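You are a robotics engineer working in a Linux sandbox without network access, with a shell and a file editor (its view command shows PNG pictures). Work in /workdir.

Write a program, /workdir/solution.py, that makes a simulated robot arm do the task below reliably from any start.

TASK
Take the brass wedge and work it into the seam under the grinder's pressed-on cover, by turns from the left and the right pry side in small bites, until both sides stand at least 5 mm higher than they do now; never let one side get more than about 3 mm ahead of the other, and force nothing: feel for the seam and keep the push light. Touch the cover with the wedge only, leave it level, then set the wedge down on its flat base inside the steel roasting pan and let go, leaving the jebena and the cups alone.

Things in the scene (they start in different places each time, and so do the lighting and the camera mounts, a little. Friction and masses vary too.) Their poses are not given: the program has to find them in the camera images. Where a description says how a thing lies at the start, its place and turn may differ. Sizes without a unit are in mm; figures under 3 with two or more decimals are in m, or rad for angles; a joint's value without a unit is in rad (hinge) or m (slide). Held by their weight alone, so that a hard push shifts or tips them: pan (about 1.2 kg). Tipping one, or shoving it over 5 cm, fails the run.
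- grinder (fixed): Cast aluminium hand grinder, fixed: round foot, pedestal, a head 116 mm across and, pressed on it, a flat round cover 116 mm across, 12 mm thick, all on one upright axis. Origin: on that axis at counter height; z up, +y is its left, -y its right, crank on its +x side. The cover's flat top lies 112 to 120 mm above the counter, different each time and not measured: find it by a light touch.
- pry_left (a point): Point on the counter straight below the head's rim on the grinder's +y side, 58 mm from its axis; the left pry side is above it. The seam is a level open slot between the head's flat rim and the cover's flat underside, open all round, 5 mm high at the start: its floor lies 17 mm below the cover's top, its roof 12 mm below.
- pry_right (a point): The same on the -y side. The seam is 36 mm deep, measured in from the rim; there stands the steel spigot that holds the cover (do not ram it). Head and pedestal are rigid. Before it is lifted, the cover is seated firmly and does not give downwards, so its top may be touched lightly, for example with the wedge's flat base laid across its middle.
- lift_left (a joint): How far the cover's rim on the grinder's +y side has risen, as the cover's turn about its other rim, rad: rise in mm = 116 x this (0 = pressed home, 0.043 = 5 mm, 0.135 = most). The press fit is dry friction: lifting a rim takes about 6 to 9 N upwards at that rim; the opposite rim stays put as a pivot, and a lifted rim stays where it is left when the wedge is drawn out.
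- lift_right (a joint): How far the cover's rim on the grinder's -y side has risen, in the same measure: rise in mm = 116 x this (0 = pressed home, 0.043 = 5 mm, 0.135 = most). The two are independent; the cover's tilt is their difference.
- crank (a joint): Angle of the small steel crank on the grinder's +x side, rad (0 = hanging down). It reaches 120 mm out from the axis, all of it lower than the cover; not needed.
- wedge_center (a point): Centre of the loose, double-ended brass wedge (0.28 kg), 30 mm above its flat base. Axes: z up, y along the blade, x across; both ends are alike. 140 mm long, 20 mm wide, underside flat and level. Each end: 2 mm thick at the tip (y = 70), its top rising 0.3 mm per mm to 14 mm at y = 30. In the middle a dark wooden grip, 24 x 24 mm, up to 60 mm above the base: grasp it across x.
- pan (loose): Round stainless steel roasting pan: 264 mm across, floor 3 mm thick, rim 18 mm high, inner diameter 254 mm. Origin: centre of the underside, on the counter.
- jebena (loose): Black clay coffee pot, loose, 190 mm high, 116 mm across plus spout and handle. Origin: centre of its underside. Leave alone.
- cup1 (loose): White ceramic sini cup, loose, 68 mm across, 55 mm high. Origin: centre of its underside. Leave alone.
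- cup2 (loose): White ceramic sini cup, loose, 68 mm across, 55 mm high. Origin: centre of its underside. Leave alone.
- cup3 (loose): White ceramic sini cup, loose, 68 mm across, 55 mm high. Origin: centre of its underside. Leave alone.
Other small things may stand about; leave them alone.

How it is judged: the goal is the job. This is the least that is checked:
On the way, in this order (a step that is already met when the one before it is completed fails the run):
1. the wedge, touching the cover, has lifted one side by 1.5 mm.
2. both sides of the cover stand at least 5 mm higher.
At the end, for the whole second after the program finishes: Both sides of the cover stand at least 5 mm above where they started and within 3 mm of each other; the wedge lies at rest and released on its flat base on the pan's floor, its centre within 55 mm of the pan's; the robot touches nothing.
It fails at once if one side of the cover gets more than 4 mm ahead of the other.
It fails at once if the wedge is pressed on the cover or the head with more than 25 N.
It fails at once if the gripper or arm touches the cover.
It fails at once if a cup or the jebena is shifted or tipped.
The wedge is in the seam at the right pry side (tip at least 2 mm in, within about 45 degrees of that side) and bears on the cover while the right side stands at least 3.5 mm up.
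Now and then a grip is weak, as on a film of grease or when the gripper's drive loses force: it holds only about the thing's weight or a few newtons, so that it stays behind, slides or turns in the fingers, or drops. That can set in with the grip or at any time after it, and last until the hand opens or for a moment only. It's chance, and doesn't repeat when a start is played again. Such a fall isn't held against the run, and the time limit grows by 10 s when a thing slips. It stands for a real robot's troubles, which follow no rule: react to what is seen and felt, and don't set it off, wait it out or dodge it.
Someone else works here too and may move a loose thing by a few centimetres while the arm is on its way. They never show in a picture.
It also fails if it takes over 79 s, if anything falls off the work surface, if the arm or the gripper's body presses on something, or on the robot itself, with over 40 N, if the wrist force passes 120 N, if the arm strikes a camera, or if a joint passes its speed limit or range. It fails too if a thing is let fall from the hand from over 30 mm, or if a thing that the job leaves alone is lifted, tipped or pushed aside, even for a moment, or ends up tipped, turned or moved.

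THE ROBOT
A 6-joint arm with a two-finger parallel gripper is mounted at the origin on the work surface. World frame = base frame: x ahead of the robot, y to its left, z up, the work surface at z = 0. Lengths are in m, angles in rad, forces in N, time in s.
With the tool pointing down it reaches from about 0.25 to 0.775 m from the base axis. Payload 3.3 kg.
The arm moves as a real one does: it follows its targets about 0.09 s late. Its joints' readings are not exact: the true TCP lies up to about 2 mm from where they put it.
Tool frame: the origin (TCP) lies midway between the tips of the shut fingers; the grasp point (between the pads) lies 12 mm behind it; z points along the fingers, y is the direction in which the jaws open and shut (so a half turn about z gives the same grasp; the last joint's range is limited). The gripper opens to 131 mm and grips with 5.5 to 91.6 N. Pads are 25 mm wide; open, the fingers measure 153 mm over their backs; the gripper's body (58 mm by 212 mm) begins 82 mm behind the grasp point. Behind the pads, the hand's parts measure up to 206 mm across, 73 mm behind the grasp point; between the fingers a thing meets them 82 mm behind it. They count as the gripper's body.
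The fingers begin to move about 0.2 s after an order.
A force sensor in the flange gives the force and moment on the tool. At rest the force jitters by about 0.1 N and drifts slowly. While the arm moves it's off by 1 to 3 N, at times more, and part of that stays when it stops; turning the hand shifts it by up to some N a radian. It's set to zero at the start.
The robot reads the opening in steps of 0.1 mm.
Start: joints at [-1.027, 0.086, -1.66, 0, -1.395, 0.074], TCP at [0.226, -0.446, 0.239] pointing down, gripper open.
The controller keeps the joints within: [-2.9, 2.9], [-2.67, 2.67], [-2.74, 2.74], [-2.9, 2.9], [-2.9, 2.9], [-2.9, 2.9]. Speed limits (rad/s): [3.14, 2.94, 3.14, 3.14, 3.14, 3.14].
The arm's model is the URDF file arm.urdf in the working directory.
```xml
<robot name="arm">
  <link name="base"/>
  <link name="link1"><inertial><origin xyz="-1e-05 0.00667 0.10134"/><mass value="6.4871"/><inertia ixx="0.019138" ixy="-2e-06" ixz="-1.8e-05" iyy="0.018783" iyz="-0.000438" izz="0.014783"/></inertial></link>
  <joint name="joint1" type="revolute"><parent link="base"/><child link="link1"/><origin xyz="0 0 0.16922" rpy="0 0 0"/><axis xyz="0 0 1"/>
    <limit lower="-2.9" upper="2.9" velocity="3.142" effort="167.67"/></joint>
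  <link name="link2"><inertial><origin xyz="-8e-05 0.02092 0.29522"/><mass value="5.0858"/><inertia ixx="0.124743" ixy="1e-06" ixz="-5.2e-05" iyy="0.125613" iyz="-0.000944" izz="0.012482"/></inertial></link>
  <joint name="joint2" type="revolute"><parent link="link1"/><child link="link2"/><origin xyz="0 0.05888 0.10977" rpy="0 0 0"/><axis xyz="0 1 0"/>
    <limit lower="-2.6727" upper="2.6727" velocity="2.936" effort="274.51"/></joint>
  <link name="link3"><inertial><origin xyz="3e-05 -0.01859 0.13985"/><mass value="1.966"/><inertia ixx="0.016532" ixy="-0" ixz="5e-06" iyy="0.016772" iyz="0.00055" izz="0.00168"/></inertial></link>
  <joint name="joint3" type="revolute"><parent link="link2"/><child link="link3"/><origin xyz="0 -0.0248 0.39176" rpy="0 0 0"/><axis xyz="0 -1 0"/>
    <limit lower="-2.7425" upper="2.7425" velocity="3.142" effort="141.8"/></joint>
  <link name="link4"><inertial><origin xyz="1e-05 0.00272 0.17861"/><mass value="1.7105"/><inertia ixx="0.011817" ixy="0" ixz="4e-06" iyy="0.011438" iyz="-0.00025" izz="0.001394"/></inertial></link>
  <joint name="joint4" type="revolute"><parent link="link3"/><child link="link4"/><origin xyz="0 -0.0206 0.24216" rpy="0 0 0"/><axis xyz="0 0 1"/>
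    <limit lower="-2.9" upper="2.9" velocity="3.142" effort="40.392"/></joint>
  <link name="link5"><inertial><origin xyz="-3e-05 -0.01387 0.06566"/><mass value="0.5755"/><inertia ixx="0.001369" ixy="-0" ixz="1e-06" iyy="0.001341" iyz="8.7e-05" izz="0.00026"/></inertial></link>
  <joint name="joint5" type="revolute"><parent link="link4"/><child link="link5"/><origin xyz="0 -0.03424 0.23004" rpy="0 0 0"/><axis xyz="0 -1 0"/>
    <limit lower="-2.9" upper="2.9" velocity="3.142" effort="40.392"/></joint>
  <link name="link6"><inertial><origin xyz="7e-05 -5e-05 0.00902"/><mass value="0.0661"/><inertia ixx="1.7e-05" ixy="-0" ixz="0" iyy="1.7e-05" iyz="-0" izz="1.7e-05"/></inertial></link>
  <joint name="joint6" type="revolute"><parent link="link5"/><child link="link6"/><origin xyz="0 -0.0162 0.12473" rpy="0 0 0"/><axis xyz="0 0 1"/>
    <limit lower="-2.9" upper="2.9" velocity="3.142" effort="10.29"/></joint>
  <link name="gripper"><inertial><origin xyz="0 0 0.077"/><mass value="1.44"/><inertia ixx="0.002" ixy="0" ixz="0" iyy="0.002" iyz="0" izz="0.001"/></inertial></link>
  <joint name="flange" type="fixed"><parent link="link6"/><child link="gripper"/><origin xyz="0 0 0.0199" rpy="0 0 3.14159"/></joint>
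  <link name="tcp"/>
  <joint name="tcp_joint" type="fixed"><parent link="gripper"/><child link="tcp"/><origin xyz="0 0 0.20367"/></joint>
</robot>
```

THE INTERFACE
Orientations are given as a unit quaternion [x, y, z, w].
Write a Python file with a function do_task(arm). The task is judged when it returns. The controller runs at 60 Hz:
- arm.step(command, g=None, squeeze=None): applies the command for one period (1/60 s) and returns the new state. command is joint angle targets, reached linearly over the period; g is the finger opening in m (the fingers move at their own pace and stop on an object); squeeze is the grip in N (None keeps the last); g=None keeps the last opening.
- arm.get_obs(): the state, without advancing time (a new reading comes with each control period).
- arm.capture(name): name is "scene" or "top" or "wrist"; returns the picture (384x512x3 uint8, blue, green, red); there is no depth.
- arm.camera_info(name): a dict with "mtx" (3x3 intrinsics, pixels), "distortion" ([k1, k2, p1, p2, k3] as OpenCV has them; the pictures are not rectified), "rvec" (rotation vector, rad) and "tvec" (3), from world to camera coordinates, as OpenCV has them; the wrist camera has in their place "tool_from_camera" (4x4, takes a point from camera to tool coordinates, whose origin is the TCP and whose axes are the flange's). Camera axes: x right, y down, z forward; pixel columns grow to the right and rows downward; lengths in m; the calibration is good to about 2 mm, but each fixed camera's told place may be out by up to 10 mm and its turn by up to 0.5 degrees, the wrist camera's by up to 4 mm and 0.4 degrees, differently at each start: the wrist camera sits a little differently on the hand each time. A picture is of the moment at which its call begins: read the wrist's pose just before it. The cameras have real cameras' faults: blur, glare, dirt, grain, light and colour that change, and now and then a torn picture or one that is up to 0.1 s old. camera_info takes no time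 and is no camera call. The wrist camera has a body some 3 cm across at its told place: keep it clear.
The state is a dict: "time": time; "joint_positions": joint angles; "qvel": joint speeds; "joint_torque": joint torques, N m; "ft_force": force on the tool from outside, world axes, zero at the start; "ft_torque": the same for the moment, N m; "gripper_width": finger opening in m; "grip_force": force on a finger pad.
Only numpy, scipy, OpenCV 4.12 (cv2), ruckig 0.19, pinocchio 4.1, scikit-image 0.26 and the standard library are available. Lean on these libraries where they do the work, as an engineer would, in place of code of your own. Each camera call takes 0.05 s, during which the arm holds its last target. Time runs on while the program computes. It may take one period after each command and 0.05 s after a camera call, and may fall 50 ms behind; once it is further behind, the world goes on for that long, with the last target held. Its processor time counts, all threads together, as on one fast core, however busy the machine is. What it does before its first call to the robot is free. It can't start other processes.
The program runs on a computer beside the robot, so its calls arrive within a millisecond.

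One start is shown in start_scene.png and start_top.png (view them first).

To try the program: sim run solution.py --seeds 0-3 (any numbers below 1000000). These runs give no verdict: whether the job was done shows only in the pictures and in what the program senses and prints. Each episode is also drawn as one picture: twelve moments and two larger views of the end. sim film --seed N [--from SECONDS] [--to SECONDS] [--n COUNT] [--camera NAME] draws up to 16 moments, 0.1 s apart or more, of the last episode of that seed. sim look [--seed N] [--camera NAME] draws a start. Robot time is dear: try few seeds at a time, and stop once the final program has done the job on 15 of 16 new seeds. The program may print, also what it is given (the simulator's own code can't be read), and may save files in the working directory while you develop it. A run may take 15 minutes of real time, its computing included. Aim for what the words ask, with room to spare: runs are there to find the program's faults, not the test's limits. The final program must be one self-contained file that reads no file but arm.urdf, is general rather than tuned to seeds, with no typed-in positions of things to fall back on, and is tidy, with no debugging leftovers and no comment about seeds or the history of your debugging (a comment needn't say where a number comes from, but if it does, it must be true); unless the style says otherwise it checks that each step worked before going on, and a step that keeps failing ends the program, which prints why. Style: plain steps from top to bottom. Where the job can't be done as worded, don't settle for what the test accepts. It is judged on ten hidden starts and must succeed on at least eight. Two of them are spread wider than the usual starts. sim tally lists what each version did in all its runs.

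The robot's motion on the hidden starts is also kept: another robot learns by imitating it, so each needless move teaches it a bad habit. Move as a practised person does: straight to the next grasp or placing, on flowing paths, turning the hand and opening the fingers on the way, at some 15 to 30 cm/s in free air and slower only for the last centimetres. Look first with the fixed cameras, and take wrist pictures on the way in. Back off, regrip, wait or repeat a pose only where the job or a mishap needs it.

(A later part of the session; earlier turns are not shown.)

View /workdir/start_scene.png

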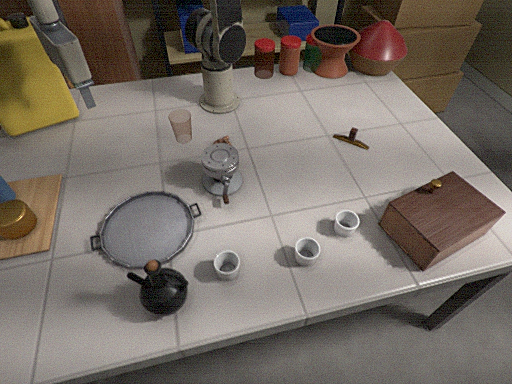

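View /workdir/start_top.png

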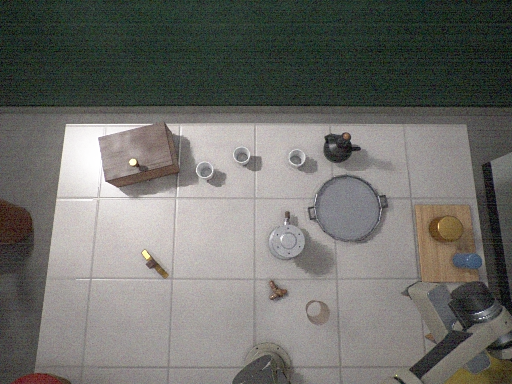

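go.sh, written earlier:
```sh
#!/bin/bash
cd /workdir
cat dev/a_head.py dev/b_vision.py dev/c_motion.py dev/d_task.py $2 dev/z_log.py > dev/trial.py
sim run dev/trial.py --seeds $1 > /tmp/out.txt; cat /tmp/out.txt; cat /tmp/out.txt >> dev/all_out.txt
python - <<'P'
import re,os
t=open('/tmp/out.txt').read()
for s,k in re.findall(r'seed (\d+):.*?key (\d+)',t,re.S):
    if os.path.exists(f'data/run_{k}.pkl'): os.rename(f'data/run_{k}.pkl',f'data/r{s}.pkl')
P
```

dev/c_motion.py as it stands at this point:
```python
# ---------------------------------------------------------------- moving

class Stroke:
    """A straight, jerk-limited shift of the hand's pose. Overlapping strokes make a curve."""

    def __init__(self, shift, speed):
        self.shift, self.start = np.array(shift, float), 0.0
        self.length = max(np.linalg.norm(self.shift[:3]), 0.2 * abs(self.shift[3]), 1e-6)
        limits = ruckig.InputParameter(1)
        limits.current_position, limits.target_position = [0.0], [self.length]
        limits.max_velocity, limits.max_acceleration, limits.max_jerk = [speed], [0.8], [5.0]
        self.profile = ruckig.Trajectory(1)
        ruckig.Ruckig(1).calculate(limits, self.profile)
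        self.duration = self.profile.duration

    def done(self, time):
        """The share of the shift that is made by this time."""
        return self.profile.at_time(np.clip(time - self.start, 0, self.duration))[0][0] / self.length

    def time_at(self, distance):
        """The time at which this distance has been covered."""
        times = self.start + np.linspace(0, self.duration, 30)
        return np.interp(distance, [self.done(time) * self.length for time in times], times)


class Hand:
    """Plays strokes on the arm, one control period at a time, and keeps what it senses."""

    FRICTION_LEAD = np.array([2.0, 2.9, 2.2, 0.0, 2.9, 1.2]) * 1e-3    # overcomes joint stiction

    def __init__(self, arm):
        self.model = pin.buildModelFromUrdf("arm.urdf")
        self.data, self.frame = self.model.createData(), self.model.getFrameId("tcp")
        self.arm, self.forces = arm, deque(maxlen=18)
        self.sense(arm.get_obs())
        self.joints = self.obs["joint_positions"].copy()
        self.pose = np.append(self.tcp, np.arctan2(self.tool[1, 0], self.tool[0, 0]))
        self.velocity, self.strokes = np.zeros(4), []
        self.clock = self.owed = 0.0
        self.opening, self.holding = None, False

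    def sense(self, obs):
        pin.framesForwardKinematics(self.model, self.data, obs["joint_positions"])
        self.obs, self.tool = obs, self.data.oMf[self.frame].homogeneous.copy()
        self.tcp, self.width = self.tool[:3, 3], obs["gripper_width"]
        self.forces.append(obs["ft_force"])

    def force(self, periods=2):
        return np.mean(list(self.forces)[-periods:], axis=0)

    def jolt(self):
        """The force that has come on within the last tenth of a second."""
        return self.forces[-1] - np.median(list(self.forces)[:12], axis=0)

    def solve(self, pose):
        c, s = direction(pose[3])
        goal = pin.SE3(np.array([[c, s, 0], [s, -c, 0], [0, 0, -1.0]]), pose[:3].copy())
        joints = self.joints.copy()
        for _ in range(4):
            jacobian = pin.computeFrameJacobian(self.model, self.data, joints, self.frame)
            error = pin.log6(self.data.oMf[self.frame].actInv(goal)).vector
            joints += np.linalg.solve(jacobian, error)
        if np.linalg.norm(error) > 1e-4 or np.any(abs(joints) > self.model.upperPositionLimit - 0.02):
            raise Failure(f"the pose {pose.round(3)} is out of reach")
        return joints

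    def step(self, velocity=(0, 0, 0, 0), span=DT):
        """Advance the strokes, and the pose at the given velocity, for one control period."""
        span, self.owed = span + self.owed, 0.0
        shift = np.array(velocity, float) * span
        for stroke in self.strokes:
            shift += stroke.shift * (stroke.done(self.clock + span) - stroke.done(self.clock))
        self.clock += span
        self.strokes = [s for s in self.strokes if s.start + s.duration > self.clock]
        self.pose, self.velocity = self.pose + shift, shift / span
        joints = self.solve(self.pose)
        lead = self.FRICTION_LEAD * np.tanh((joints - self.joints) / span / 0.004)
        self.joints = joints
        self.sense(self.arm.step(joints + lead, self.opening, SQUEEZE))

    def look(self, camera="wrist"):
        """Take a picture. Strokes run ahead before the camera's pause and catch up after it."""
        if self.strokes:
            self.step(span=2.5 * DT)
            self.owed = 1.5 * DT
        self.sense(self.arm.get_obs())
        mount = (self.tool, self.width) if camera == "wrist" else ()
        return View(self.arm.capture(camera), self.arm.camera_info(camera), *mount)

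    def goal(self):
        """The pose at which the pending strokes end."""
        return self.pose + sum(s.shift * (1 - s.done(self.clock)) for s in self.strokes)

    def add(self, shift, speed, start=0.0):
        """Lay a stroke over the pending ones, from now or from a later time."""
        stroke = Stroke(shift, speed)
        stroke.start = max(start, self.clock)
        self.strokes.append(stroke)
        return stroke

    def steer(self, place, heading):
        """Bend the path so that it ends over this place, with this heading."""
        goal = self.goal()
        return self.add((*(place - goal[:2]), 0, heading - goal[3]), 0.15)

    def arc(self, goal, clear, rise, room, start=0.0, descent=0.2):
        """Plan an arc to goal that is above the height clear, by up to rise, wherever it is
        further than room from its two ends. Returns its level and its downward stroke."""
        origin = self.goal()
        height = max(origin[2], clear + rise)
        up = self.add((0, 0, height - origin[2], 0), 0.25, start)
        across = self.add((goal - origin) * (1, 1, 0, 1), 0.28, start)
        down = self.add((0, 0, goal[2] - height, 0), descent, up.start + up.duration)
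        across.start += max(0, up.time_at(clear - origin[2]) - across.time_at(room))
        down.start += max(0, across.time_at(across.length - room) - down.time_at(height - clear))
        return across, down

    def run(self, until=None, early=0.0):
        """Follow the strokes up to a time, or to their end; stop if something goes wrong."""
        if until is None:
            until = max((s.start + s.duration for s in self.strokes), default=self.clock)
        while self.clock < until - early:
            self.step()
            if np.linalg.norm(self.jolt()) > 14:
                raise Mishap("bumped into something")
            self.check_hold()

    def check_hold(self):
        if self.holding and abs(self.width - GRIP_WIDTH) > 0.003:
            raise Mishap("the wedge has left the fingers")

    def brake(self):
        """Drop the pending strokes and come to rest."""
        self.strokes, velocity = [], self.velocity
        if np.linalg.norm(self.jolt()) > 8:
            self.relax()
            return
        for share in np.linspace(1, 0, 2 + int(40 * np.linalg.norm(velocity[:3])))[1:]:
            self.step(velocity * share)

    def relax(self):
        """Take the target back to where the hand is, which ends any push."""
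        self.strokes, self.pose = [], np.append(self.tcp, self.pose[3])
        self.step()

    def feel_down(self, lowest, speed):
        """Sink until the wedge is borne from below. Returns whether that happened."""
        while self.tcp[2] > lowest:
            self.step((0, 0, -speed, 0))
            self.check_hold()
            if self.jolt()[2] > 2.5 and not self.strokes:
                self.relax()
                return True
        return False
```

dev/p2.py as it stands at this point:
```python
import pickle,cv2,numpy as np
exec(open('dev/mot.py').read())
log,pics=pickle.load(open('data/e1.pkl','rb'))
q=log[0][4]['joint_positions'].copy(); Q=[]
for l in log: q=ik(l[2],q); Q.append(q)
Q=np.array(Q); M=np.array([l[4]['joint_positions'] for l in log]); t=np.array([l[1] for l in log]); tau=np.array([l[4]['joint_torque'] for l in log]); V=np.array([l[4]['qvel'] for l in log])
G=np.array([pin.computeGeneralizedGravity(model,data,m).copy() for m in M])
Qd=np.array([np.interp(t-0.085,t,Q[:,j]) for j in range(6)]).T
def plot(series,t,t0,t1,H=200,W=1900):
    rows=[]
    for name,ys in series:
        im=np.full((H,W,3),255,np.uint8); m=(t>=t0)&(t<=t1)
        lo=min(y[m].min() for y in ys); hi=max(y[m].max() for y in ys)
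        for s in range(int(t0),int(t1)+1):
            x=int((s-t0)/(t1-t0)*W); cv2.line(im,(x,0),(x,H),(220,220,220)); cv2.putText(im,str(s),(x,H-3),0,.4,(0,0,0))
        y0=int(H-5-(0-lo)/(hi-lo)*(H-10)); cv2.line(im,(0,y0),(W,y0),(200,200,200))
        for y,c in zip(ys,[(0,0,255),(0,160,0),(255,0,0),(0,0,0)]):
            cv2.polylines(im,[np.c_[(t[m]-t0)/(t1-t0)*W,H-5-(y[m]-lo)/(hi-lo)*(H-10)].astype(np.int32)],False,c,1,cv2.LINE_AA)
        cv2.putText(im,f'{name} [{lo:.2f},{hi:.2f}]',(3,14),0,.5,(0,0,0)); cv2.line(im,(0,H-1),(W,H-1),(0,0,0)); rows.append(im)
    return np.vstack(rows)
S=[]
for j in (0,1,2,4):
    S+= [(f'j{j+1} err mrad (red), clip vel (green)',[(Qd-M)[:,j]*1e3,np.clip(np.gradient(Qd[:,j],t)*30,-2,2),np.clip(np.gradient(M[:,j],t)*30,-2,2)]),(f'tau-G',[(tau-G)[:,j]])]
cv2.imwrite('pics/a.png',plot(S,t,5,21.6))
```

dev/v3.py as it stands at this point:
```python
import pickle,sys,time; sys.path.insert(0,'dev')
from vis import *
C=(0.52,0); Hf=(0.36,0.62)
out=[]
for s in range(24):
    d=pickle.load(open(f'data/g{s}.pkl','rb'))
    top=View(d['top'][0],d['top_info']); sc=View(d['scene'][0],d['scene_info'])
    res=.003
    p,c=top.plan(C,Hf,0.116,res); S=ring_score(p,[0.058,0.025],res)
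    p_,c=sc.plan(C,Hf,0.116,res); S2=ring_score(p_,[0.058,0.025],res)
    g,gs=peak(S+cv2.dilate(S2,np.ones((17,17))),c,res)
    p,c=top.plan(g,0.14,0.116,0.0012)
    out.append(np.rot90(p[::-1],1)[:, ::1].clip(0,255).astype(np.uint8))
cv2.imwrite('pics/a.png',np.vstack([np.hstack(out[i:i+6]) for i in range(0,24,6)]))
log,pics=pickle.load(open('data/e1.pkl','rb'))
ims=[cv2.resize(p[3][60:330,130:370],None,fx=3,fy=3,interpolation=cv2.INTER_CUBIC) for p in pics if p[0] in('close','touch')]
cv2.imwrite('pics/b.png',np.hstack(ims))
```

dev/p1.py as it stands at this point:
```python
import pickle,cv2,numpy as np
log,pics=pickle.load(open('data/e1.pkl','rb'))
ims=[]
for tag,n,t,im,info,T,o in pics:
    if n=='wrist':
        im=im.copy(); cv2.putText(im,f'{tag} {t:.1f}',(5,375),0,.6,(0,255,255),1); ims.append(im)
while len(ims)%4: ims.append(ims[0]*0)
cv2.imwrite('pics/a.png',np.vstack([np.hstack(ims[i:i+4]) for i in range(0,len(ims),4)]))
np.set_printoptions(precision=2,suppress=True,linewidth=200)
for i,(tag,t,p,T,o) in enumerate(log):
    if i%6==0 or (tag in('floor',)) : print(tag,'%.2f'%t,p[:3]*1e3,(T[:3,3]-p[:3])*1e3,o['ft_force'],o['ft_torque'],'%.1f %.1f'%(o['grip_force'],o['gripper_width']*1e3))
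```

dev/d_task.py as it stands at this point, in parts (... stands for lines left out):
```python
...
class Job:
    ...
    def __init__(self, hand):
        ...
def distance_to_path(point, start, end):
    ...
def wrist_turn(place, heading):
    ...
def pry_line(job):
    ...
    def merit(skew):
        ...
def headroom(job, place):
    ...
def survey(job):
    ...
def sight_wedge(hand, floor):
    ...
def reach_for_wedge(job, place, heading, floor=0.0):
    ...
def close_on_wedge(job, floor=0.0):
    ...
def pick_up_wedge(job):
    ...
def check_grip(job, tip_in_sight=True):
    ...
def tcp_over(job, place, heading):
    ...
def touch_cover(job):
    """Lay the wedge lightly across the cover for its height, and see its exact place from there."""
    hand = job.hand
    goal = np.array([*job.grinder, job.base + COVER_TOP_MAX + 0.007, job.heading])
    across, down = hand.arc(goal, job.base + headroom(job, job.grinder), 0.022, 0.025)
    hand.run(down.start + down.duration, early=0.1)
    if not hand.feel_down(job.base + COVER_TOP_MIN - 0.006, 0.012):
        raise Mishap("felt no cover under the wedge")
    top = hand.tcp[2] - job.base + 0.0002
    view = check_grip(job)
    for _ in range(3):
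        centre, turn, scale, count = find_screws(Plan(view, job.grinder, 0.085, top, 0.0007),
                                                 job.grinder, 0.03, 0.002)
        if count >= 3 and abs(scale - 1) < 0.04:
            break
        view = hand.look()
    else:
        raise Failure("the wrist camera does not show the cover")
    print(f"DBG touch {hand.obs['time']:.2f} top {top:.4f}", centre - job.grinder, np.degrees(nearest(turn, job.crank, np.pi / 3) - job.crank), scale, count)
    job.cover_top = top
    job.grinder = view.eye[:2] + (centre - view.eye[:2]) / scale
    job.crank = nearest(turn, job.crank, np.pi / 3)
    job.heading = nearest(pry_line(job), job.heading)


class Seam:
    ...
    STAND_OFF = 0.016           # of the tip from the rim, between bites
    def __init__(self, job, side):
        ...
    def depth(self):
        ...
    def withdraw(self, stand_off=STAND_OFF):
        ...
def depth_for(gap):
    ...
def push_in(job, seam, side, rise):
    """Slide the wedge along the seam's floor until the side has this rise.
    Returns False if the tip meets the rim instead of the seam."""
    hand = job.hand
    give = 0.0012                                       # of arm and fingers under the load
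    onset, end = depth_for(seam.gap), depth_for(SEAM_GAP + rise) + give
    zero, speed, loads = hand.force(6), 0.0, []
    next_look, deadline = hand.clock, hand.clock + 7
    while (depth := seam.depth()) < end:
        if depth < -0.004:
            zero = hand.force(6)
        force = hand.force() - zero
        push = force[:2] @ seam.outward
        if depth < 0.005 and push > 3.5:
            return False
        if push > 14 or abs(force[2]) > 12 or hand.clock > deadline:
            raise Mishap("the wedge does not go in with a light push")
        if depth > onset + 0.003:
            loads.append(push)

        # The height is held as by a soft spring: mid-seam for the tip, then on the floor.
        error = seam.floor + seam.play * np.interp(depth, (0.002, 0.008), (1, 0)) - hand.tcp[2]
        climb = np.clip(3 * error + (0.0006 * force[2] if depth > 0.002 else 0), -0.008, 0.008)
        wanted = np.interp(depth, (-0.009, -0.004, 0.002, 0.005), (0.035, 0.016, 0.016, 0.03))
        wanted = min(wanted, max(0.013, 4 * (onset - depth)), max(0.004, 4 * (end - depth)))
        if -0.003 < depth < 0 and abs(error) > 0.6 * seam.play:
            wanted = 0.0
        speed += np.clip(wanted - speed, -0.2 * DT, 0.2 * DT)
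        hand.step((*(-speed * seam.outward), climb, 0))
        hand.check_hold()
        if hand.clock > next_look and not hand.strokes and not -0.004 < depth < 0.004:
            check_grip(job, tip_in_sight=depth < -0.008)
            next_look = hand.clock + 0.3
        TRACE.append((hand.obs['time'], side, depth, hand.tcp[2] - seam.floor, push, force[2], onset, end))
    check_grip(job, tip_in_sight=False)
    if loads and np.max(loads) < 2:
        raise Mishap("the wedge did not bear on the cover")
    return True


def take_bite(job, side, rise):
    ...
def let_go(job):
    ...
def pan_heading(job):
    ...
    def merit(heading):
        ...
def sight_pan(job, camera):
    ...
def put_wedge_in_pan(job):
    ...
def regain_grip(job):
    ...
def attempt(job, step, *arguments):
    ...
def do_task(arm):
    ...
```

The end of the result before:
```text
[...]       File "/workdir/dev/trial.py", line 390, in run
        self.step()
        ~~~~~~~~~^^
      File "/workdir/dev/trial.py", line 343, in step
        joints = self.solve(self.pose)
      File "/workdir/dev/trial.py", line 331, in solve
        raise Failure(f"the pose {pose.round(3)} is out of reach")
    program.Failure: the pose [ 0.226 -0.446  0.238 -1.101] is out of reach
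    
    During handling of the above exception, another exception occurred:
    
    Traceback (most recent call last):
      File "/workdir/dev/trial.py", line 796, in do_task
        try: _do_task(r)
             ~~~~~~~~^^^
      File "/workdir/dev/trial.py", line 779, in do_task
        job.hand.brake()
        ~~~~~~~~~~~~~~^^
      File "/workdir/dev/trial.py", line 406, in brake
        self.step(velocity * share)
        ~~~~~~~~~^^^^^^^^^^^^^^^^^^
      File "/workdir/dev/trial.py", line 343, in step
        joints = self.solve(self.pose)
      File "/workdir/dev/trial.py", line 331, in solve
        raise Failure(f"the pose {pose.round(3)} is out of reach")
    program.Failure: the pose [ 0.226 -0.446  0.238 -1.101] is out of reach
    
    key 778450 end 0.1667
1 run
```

```bash
cd /workdir; sed -i 's/^            error = pin.log6/            pin.framesForwardKinematics(self.model, self.data, joints)\n&/' dev/c_motion.py; wc -l dev/[abcd]_*.py; dev/go.sh 3
```

```text
   51 dev/a_head.py
  216 dev/b_vision.py
  157 dev/c_motion.py
  357 dev/d_task.py
  781 total
seed 3: ran (8.1 s, 0.05 s of it while the program computed)
  peaks (forces smoothed over 0.04 s; joint_speed as a share of its limit): {'wrist_N': 12.22, 'joint_speed': 0.43}; upsets: ['wedge was moved 25 mm at 1.1 s']
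  printed:
    DBG sight 1.68 z 0.171 score 0.85 [-0.0135  0.0315] 0.05333333333333323
    DBG sight 2.03 z 0.113 score 0.82 [-0.0015  0.    ] 0.02666666666666684
    DBG grasp 3.00 [ 81.9871 194.2851 276.655 ] 0.03085104937953842 [ 0.0027 -0.0003]
    DBG touch 5.40 top 0.1159 [-0.0029  0.0078] 0.6111707539181556 0.9986570362364029 4
    take_bite: bumped into something
    Stopped: no recovery yet
    key 778450 end 6.8
seed 3 drawn, picture: /workdir/pics/film_29_3.png
1 run
```

```bash
cd /workdir; cat > dev/pl.py <<'E'
import pickle,cv2,sys,numpy as np
exec(open('dev/mot.py').read())
src=open('dev/p2.py').read(); exec(src[src.index('def plot'):src.index('S=[]')])
log,pics,tr=pickle.load(open(f'data/r{sys.argv[1]}.pkl','rb'))
t=np.array([l[2]['time'] for l in log]); Tm=np.array([fk(l[2]['joint_positions']) for l in log]); X=Tm[:,:3,3]; C=np.array([fk(l[0])[:3,3] for l in log])
F=np.array([l[2]['ft_force'] for l in log]); W=np.array([l[2]['gripper_width'] for l in log]); G=np.array([l[2]['grip_force'] for l in log]); Tq=np.array([l[2]['ft_torque'] for l in log])
t0=float(sys.argv[2]) if len(sys.argv)>2 else 0; t1=float(sys.argv[3]) if len(sys.argv)>3 else t[-1]
V=np.gradient(X,t,axis=0)
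S=[('x',[X[:,0]*1e3,C[:,0]*1e3]),('y',[X[:,1]*1e3,C[:,1]*1e3]),('z',[X[:,2]*1e3,C[:,2]*1e3]),('speed',[np.linalg.norm(V,axis=1)]),('F',list(F.T)),('T',list(Tq.T)),('w,grip',[W*1e3,G])]
cv2.imwrite('pics/a.png',plot(S,t,t0,t1,H=190,W=1700))
ims=[]
for n,o,im,info in pics:
    if t0<=o['time']<=t1+.2:
        im=im.copy(); cv2.putText(im,f"{n} {o['time']:.2f}",(5,375),0,.7,(0,255,255),2); ims.append(im)
if len(ims)>16: ims=[ims[int(i)] for i in np.linspace(0,len(ims)-1,16)]
while len(ims)%4: ims.append(ims[0]*0)
if ims: cv2.imwrite('pics/b.png',cv2.resize(np.vstack([np.hstack(ims[i:i+4]) for i in range(0,len(ims),4)]),None,fx=.8,fy=.8,interpolation=cv2.INTER_AREA))
E
python dev/pl.py 3
```

View /workdir/pics/a.png

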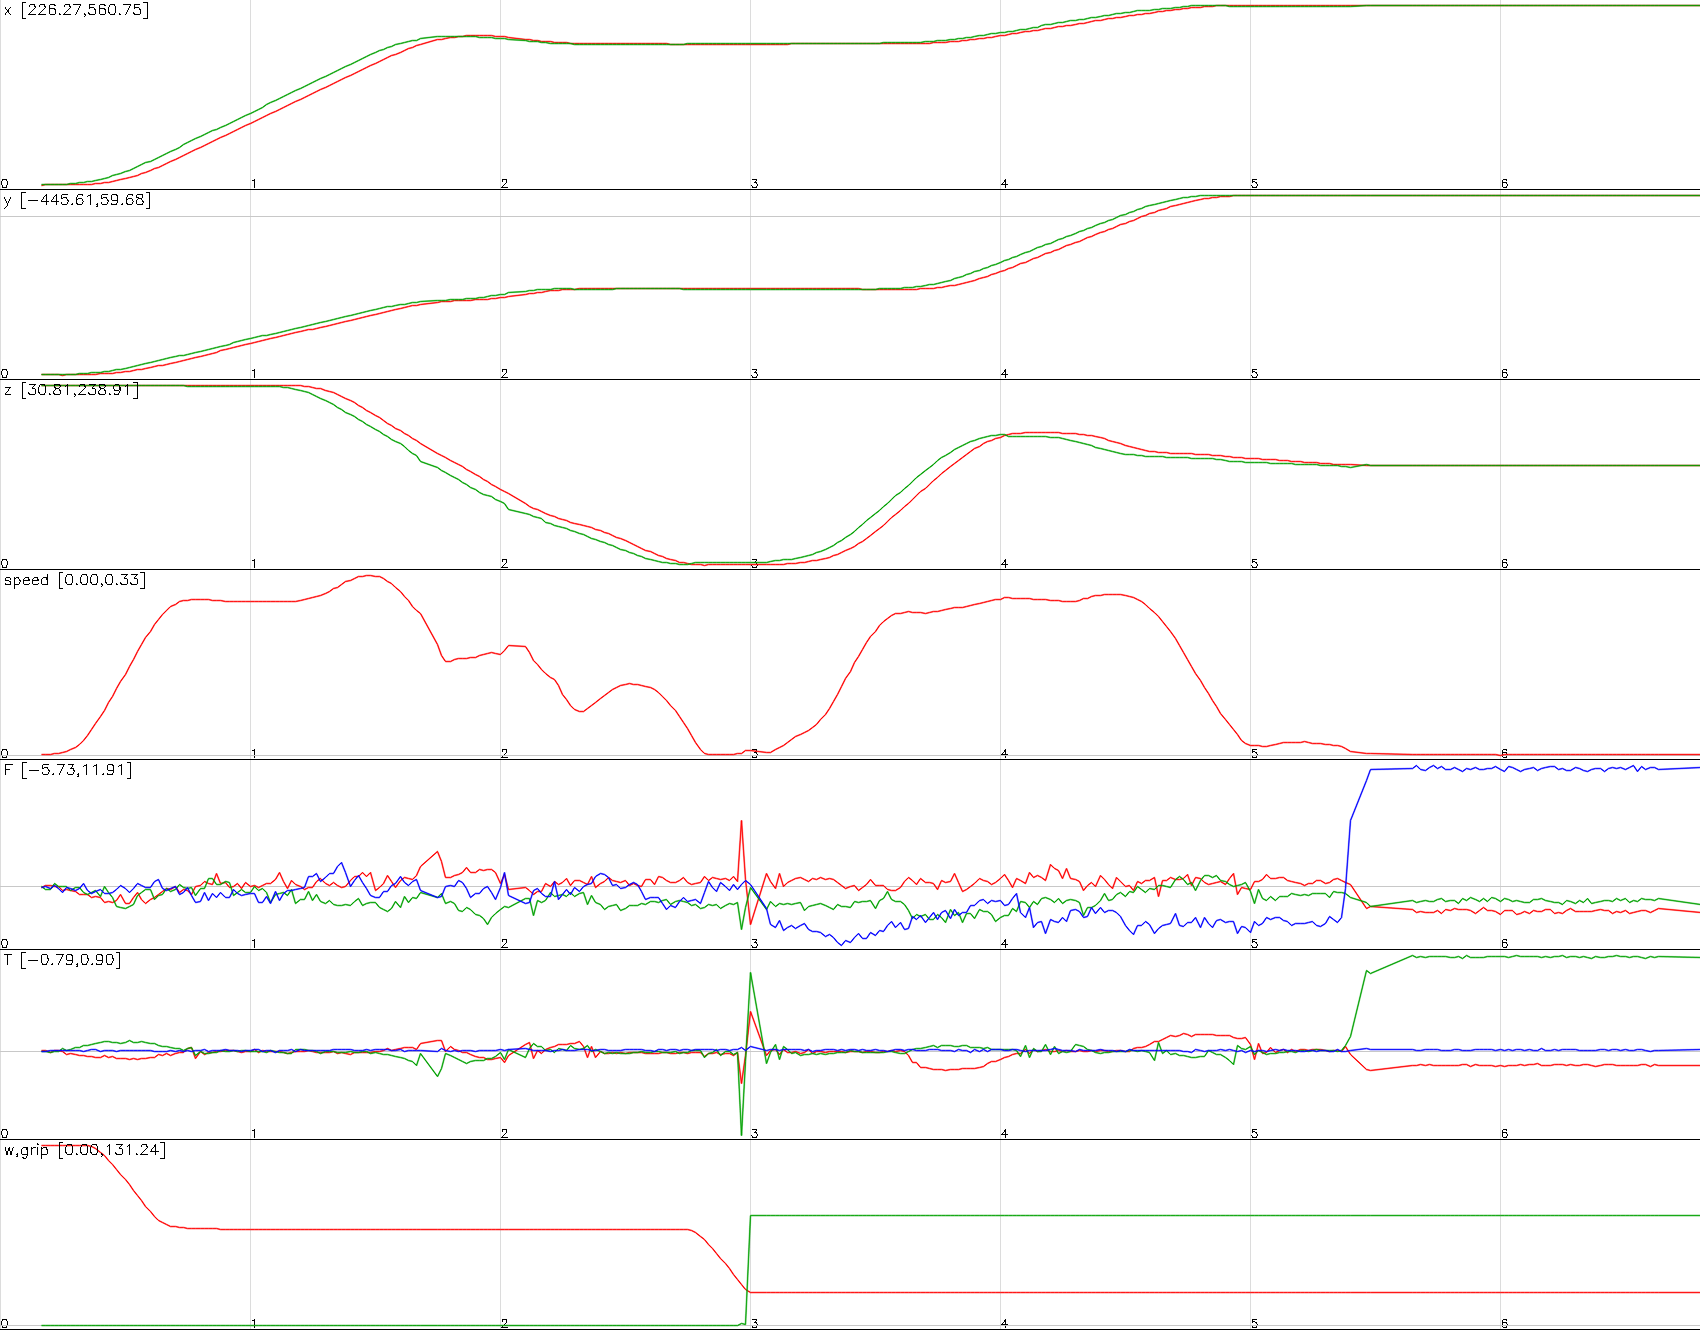

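```bash
cd /workdir; cat > dev/id.py <<'E'
import pickle,numpy as np
exec(open('dev/mot.py').read())
np.set_printoptions(precision=4,suppress=True,linewidth=200)
from scipy.optimize import least_squares
def load_r(name,tmax):
    log,_,_=pickle.load(open(name,'rb')); return [(l[0],l[2]) for l in log if l[2]['time']<tmax]
log,pics=pickle.load(open('data/e1.pkl','rb')); q=log[0][4]['joint_positions'].copy(); L=[]
for l in log:
    q=ik(l[2],q)
    if l[1]<11.2: L.append((q,l[4]))
def grid(L):
    k=np.round(np.array([o['time'] for _,o in L])*60).astype(int); n=k[-1]-k[0]+1; U=np.zeros((n,6)); 
    for (u,_),kk in zip(L,k): U[kk-k[0]:]=u
    return U,k-k[0],np.array([o['joint_positions'] for _,o in L]),np.array([o['joint_torque'] for _,o in L])
D=[grid(L),grid(load_r('data/r3.pkl',5.3))]
pickle.dump(D,open('data/id.pkl','wb'))
def simj(p,U,sub=6):
    # unit-Kp single joint model: m q'' = (u_d-q) - d q' + I - b q' - f sign(q')
    m,d,f,ki,lag,dl,b=p; h=DT/sub; q=U[0]; v=0; I=0; out=[q]; r=q
    ts=np.arange((len(U)-1)*sub)*h+h; u=np.interp(ts-dl,np.arange(len(U))*DT,U)
    for i,uu in enumerate(u):
        r+=(uu-r)*h/lag
        I+=ki*(r-q)*h
        vv=(m*v+h*(uu-q+I))
        vv=np.sign(vv)*max(abs(vv)-h*f,0)
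        v=vv/(m+h*(d+b)); q+=h*v
        if i%sub==sub-1: out.append(q)
    return np.array(out)
if __name__=='__main__':
  for j in (0,1,2,4,5):
    def res(x): return np.concatenate([simj((*x,0),U[:,j])[k]-Q[:,j] for U,k,Q,_ in D])*1e3
    r=least_squares(res,[0.003,0.075,0.003,4.5,0.07,0.012],x_scale=[.001,.01,.001,1,.01,.005],diff_step=1e-2,max_nfev=30)
    print(j+1,r.x,np.std(r.fun),abs(r.fun).max())
E
python dev/id.py
```

```text
1 [0.0021 0.0674 0.0026 2.1874 0.0681 0.0251] 1.1515359382570984 3.698162161369006
2 [0.0027 0.0531 0.0026 1.8629 0.0558 0.0464] 1.840149445928221 5.503944407908579
3 [0.0031 0.0738 0.0025 1.6023 0.0746 0.013 ] 1.2625257306838733 4.381831189042451
5 [0.0005 0.0563 0.0025 1.4448 0.0567 0.0293] 1.1560633734512484 3.8648711548341375
6 [0.0009 0.0688 0.0007 1.2303 0.0706 0.0163] 0.3196504015890899 2.0117736480791404
```

```bash
cd /workdir; cat > dev/id2.py <<'E'
import pickle,numpy as np
exec(open('dev/mot.py').read())
np.set_printoptions(precision=3,suppress=True,linewidth=200)
log,pics=pickle.load(open('data/e1.pkl','rb')); q=log[0][4]['joint_positions'].copy(); L=[]
for l in log:
    q=ik(l[2],q); L.append((q,l[4]))
L2=[(l[0],l[2]) for l in pickle.load(open('data/r3.pkl','rb'))[0]]
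for name,L,a,b in (('e1',L,11.95,13.95),('e1',L,7.95,11.2),('e1',L,6.2,7.75),('r3',L2,3.1,5.3),('r3',L2,0.3,1.6)):
    t=np.array([o['time'] for _,o in L]); U=np.array([u for u,_ in L]); Q=np.array([o['joint_positions'] for _,o in L]); V=np.array([o['qvel'] for _,o in L]); tau=np.array([o['joint_torque'] for _,o in L])
    G=np.array([pin.computeGeneralizedGravity(model,data,m).copy() for m in Q]); m=(t>a)&(t<b)
    for j in (1,2):
        e=(U-Q)[:,j]; du=np.r_[0,np.diff(U[:,j])]
        A=np.c_[e,-V[:,j],du,np.roll(du,1),np.cumsum(e)/60,Q[:,j],np.ones(len(t))][m]
        x=np.linalg.lstsq(A,(tau-G)[m,j],rcond=None)[0]; print(name,a,j+1,x,np.std(A@x-(tau-G)[m,j]))
        if name=='r3' and j==1:
            for i in np.where(m)[0][::4]: print('   %.2f e %.2f v %.3f tau %.1f  I %.1f'%(t[i],e[i]*1e3,V[i,j],(tau-G)[i,j],(tau-G)[i,j]-4000*(e[i]-0.3*du[i])+290*V[i,j]))
E
python dev/id2.py
```

```text
e1 11.95 2 [ 1998.493   249.684 -3003.6    7992.098  6750.572  -605.917     9.383] 2.276952913676467
e1 11.95 3 [ 1256.186   101.79  -1900.779  -448.136 10201.094  -866.994 -1463.978] 0.3973649958249699
e1 7.95 2 [  2112.791     23.007  64616.889 -69292.14    7205.058   -476.865    -28.785] 1.98528598040362
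e1 7.95 3 [  1409.904     61.701  11986.292 -13972.341   3935.398   -225.218   -390.598] 1.1057046041407046
e1 6.2 2 [ 4329.28    206.545 -7067.882 -1872.597  6585.205  -395.785    -9.945] 1.2949861580979736
e1 6.2 3 [ 2464.688    86.397 -5152.938  -734.631   797.717     2.976     6.192] 0.5096754515625112
r3 3.1 2 [1775.967  161.273  -43.504 1235.505 2582.104 -227.005   -6.837] 3.6798644505830493
   3.12 e -6.14 v -0.019 tau -21.3  I -2.8
   3.18 e -6.17 v -0.046 tau -18.0  I -7.6
   3.25 e -9.13 v -0.066 tau -21.3  I -6.6
   3.32 e -14.81 v -0.116 tau -28.7  I -7.0
   3.38 e -20.67 v -0.193 tau -32.2  I -10.6
   3.45 e -24.73 v -0.261 tau -29.4  I -12.0
   3.52 e -25.82 v -0.303 tau -24.1  I -14.5
   3.58 e -24.42 v -0.314 tau -17.9  I -17.1
   3.65 e -22.58 v -0.302 tau -15.0  I -17.9
   3.72 e -20.91 v -0.282 tau -14.9  I -18.1
   3.78 e -18.15 v -0.269 tau -12.8  I -22.4
   3.85 e -13.70 v -0.230 tau -8.6  I -23.6
   3.92 e -8.21 v -0.177 tau -4.7  I -25.1
   3.98 e -2.42 v -0.114 tau -2.5  I -26.7
   4.05 e 8.43 v -0.042 tau 6.0  I -38.7
   4.12 e 10.90 v 0.017 tau 16.6  I -21.2
   4.18 e 13.31 v 0.040 tau 15.8  I -24.3
   4.25 e 16.83 v 0.069 tau 18.2  I -26.6
   4.32 e 21.39 v 0.113 tau 21.9  I -27.5
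   4.38 e 25.30 v 0.169 tau 22.5  I -25.5
   4.45 e 27.37 v 0.202 tau 19.7  I -26.7
   4.52 e 27.15 v 0.229 tau 15.0  I -23.1
   4.58 e 25.15 v 0.219 tau 10.1  I -23.2
   4.65 e 22.20 v 0.196 tau 7.5  I -21.3
   4.72 e 18.97 v 0.167 tau 6.4  I -18.6
   4.78 e 15.37 v 0.138 tau 8.8  I -11.1
   4.85 e 10.80 v 0.105 tau 7.0  I -4.9
   4.92 e 6.48 v 0.066 tau 5.4  I -1.2
   4.98 e 3.81 v 0.035 tau 6.5  I 1.5
   5.05 e 2.89 v 0.014 tau 9.6  I 2.3
   5.12 e 2.70 v 0.012 tau 11.6  I 4.5
   5.18 e 2.45 v 0.011 tau 11.8  I 5.4
   5.25 e 2.08 v 0.014 tau 11.4  I 7.3
r3 3.1 3 [ 1526.509   130.084 -1442.493 -1255.596 10907.332  -919.786 -1578.633] 0.5890066887353077
r3 0.3 2 [ 4250.876   195.108 -4290.25  -2577.746 -3175.626   304.358   -36.078] 0.6142165264340641
   0.32 e -3.63 v -0.025 tau -14.4  I -7.6
   0.38 e -4.20 v -0.033 tau -14.8  I -8.6
   0.45 e -5.34 v -0.043 tau -15.7  I -8.0
   0.52 e -6.14 v -0.059 tau -15.8  I -9.5
   0.58 e -5.94 v -0.063 tau -14.2  I -9.9
   0.65 e -4.41 v -0.059 tau -11.5  I -11.4
   0.72 e -1.35 v -0.042 tau -9.0  I -15.2
   0.78 e 5.82 v 0.000 tau 12.2  I -10.5
   0.85 e 8.08 v 0.013 tau 15.8  I -11.6
   0.92 e 10.87 v 0.037 tau 17.6  I -13.8
   0.98 e 13.60 v 0.066 tau 18.6  I -14.6
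   1.05 e 16.09 v 0.097 tau 18.8  I -14.9
   1.12 e 18.62 v 0.123 tau 19.1  I -16.6
   1.18 e 21.82 v 0.154 tau 20.8  I -17.7
   1.25 e 25.97 v 0.196 tau 23.7  I -18.2
   1.32 e 30.53 v 0.242 tau 26.0  I -19.7
   1.38 e 34.48 v 0.299 tau 26.0  I -18.5
   1.45 e 37.13 v 0.344 tau 23.9  I -17.6
   1.52 e 37.79 v 0.371 tau 20.2  I -16.0
   1.58 e 36.00 v 0.374 tau 15.4  I -13.5
r3 0.3 3 [ 2056.725   106.492 -2071.533 -1427.887  -300.497    45.501    72.088] 0.31800116689899616
```

```bash
cd /workdir; cat > dev/id3.py <<'E'
import pickle,numpy as np,cv2
exec(open('dev/mot.py').read())
src=open('dev/p2.py').read(); exec(src[src.index('def plot'):src.index('S=[]')])
np.set_printoptions(precision=3,suppress=True,linewidth=200)
D=pickle.load(open('data/id.pkl','rb')); out=[]
for U,k,Q,tau in D:
    t=k/60; V=np.gradient(Q,t,axis=0); G=np.array([pin.computeGeneralizedGravity(model,data,m).copy() for m in Q]); S=[]
    ok=np.r_[False,np.diff(k)==1]; ok=ok&np.roll(ok,-1)&np.roll(ok,1)
    for j in (0,1,2):
        dU=np.r_[0,np.diff(U[:,j])]
        A=np.c_[U[k,j]-Q[:,j],-V[:,j],dU[k],dU[k-1],dU[k-2],dU[k-3]]; y=(tau-G)[:,j]
        m=(ok&np.roll(ok,3))[3:]; dA=(A[3:]-A[:-3])[m]; dy=(y[3:]-y[:-3])[m]
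        x=np.linalg.lstsq(dA,dy,rcond=None)[0]; print(j+1,x,x/x[0],np.std(dA@x-dy))
        I=np.interp(t,t[ok],(y-A@x)[ok])
        S.append((f'I{j+1} red, v*30 green',[I,V[:,j]*30]))
    out.append(plot(S,t,0,t[-1],H=220,W=1700))
cv2.imwrite('pics/a.png',np.vstack(out))
E
python dev/id3.py
```

View /workdir/pics/a.png

```text
1 [ 2920.914   165.274 -6146.639  2171.428  -255.745    50.366] [ 1.     0.057 -2.104  0.743 -0.088  0.017] 0.36325761685771507
2 [ 3820.082   236.353 -6138.446  3680.731  -705.353    10.04 ] [ 1.     0.062 -1.607  0.964 -0.185  0.003] 1.1316291579916553
3 [ 2038.953    91.872 -4372.258   703.368  -304.549   -28.09 ] [ 1.     0.045 -2.144  0.345 -0.149 -0.014] 0.5087830717387196
1 [ 2480.617   142.981 -2338.446 -1501.884  -165.247   140.599] [ 1.     0.058 -0.943 -0.605 -0.067  0.057] 0.490010594684978
2 [ 3745.905   179.406 -4007.076 -2175.59   -725.966   126.921] [ 1.     0.048 -1.07  -0.581 -0.194  0.034] 1.6144459257862933
3 [ 1991.035    94.443 -2033.544 -1196.837  -497.946  -151.3  ] [ 1.     0.047 -1.021 -0.601 -0.25  -0.076] 0.5530930814650055
```

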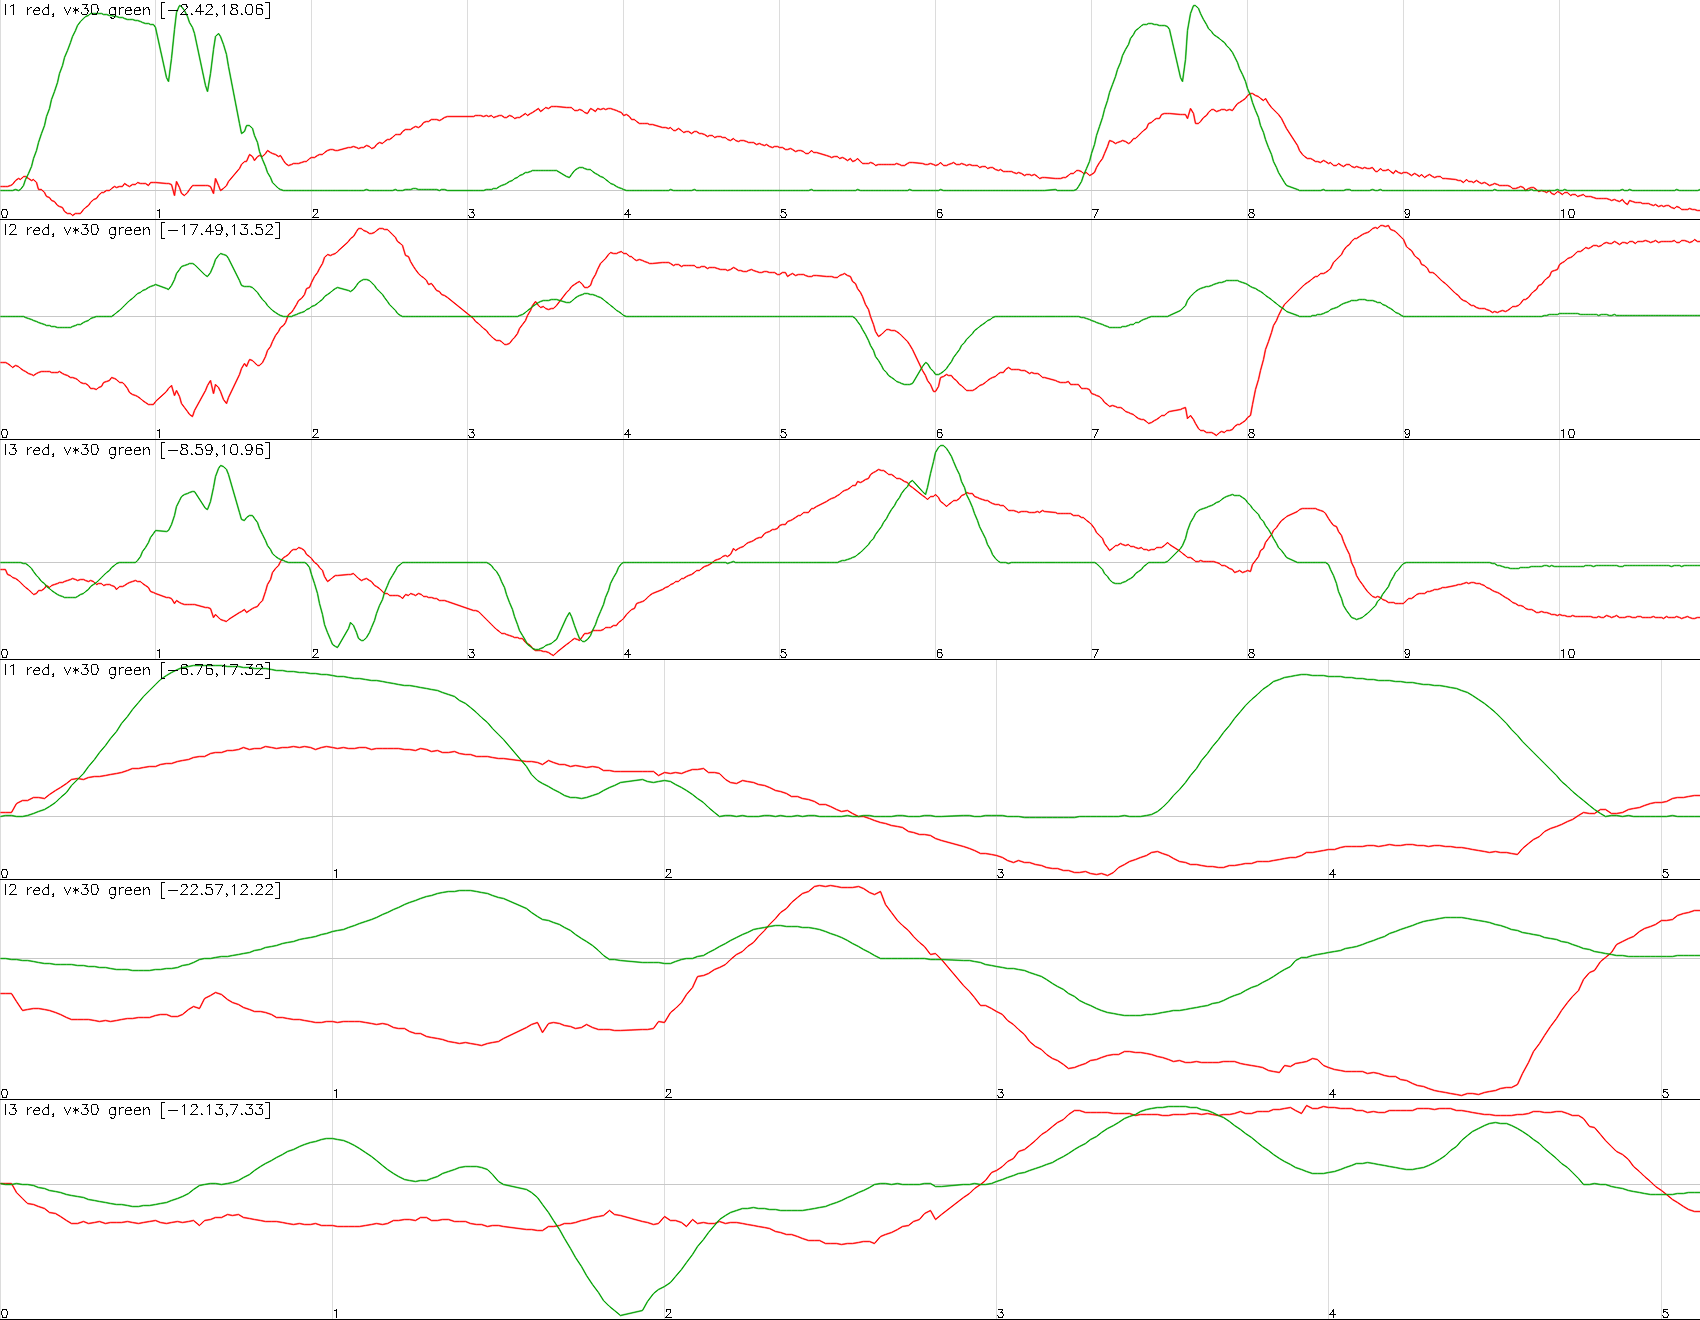

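```bash
cd /workdir; python - <<'E'
s=open('dev/c_motion.py').read()
s=s.replace('''    FRICTION_LEAD = np.array([2.0, 2.9, 2.2, 0.0, 2.9, 1.2]) * 1e-3    # overcomes joint stiction

''','')
s=s.replace('''        joints = self.solve(self.pose)
        lead = self.FRICTION_LEAD * np.tanh((joints - self.joints) / span / 0.004)
        self.joints = joints
        self.sense(self.arm.step(joints + lead, self.opening, SQUEEZE))''','''        self.joints = self.solve(self.pose)
        self.sense(self.arm.step(self.joints, self.opening, SQUEEZE))''')
s=s.replace("if np.linalg.norm(self.jolt()) > 14:","if np.linalg.norm(self.jolt()) > 12 and np.linalg.norm(self.force()) > 14:")
open('dev/c_motion.py','w').write(s)
s=open('dev/d_task.py').read()
s=s.replace("COVER_TOP_MIN - 0.006, 0.012)","COVER_TOP_MIN - 0.006, 0.008)").replace("COVER_TOP_MAX + 0.007, job.heading","COVER_TOP_MAX + 0.005, job.heading")
s=s.replace("np.clip(3 * error + (0.0006 * force[2] if depth > 0.002 else 0), -0.008, 0.008)","np.clip(4.5 * error + (0.0012 * force[2] if depth > 0.002 else 0), -0.012, 0.012)")
open('dev/d_task.py','w').write(s)
E
cat > dev/tr.py <<'E'
import pickle,cv2,sys,numpy as np
src=open('dev/p2.py').read(); exec(src[src.index('def plot'):src.index('S=[]')])
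rows=[]
for s in sys.argv[1:]:
    log,pics,tr=pickle.load(open(f'data/r{s}.pkl','rb'))
    cuts=np.r_[0,np.where(np.diff(tr[:,0])>0.5)[0]+1,len(tr)]; ims=[]
    for a,b in list(zip(cuts[:-1],cuts[1:]))[:4]:
        T=tr[a:b]; im=np.full((260,460,3),255,np.uint8); X=lambda d:(d*1e3+17)*9; Y=lambda f:150-f*12
        for f in (-8,-4,0,4,8): cv2.line(im,(0,Y(f)),(460,Y(f)),(150,150,150) if f==0 else (225,225,225))
        for d,c in ((0,(0,0,0)),(T[0,6],(200,0,200)),(T[0,7],(200,200,0))): cv2.line(im,(int(X(d)),0),(int(X(d)),260),c)
        for y,c in ((T[:,3]*4e3,(0,160,0)),(T[:,4],(0,0,255)),(T[:,5],(255,0,0))): cv2.polylines(im,[np.c_[X(T[:,2]),Y(y)].astype(np.int32)],False,c,1,cv2.LINE_AA)
        cv2.putText(im,f's{s} side {T[0,1]:.0f} t {T[0,0]:.1f}-{T[-1,0]:.1f}',(3,250),0,.5,(0,0,0)); im[:,-1]=0; im[-1]=0; ims.append(im)
    while len(ims)<4: ims.append(ims[0]*0)
    rows.append(np.hstack(ims))
cv2.imwrite('pics/c.png',np.vstack(rows))
E
dev/go.sh 3; python dev/pl.py 3; python dev/tr.py 3
```

View /workdir/pics/a.png

View /workdir/pics/c.png

```text
seed 3: ran (6.3 s, 0.08 s of it while the program computed)
  peaks (forces smoothed over 0.04 s; joint_speed as a share of its limit): {'wrist_N': 2.77, 'joint_speed': 0.43}; upsets: ['wedge was moved 25 mm at 1.1 s']
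  printed:
    DBG sight 1.72 z 0.172 score 0.82 [-0.009  0.033] 0.05333333333333323
    DBG sight 2.07 z 0.115 score 0.83 [-0.0045 -0.003 ] 0.0
    DBG grasp 3.03 [ 84.2769 195.9276 276.8752] 0.032869133306381804 [0.0015 0.    ]
    touch_cover: the wedge has left the fingers
    Stopped: no recovery yet
    key 778450 end 5.0
seed 3 drawn, picture: /workdir/pics/film_30_3.png
1 run
Traceback (most recent call last):
  File "/workdir/dev/tr.py", line 6, in <module>
    cuts=np.r_[0,np.where(np.diff(tr[:,0])>0.5)[0]+1,len(tr)]; ims=[]
                                  ~~^^^^^
IndexError: too many indices for array: array is 1-dimensional, but 2 were indexed
```

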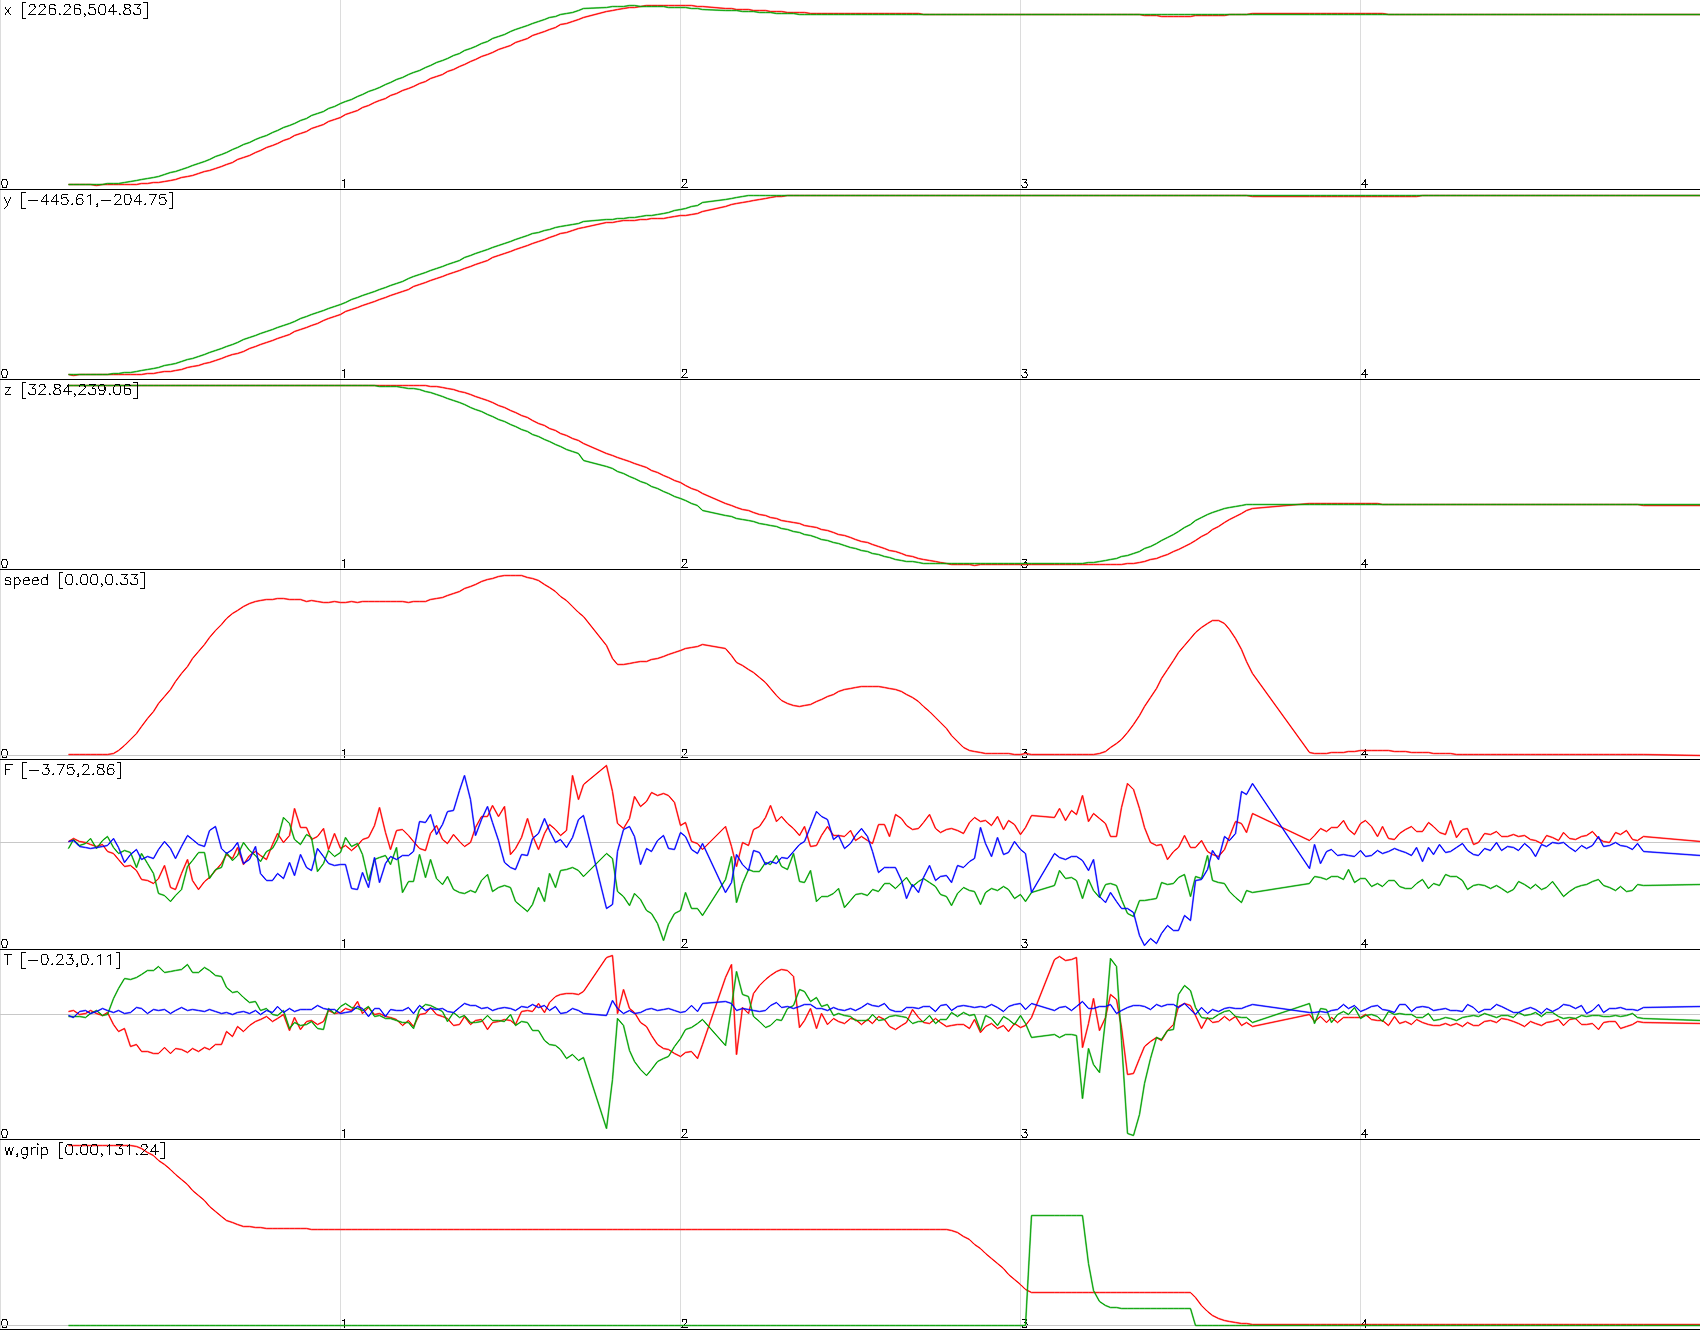

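```text
The path /workdir/pics/c.png does not exist. Please provide a valid path.
```

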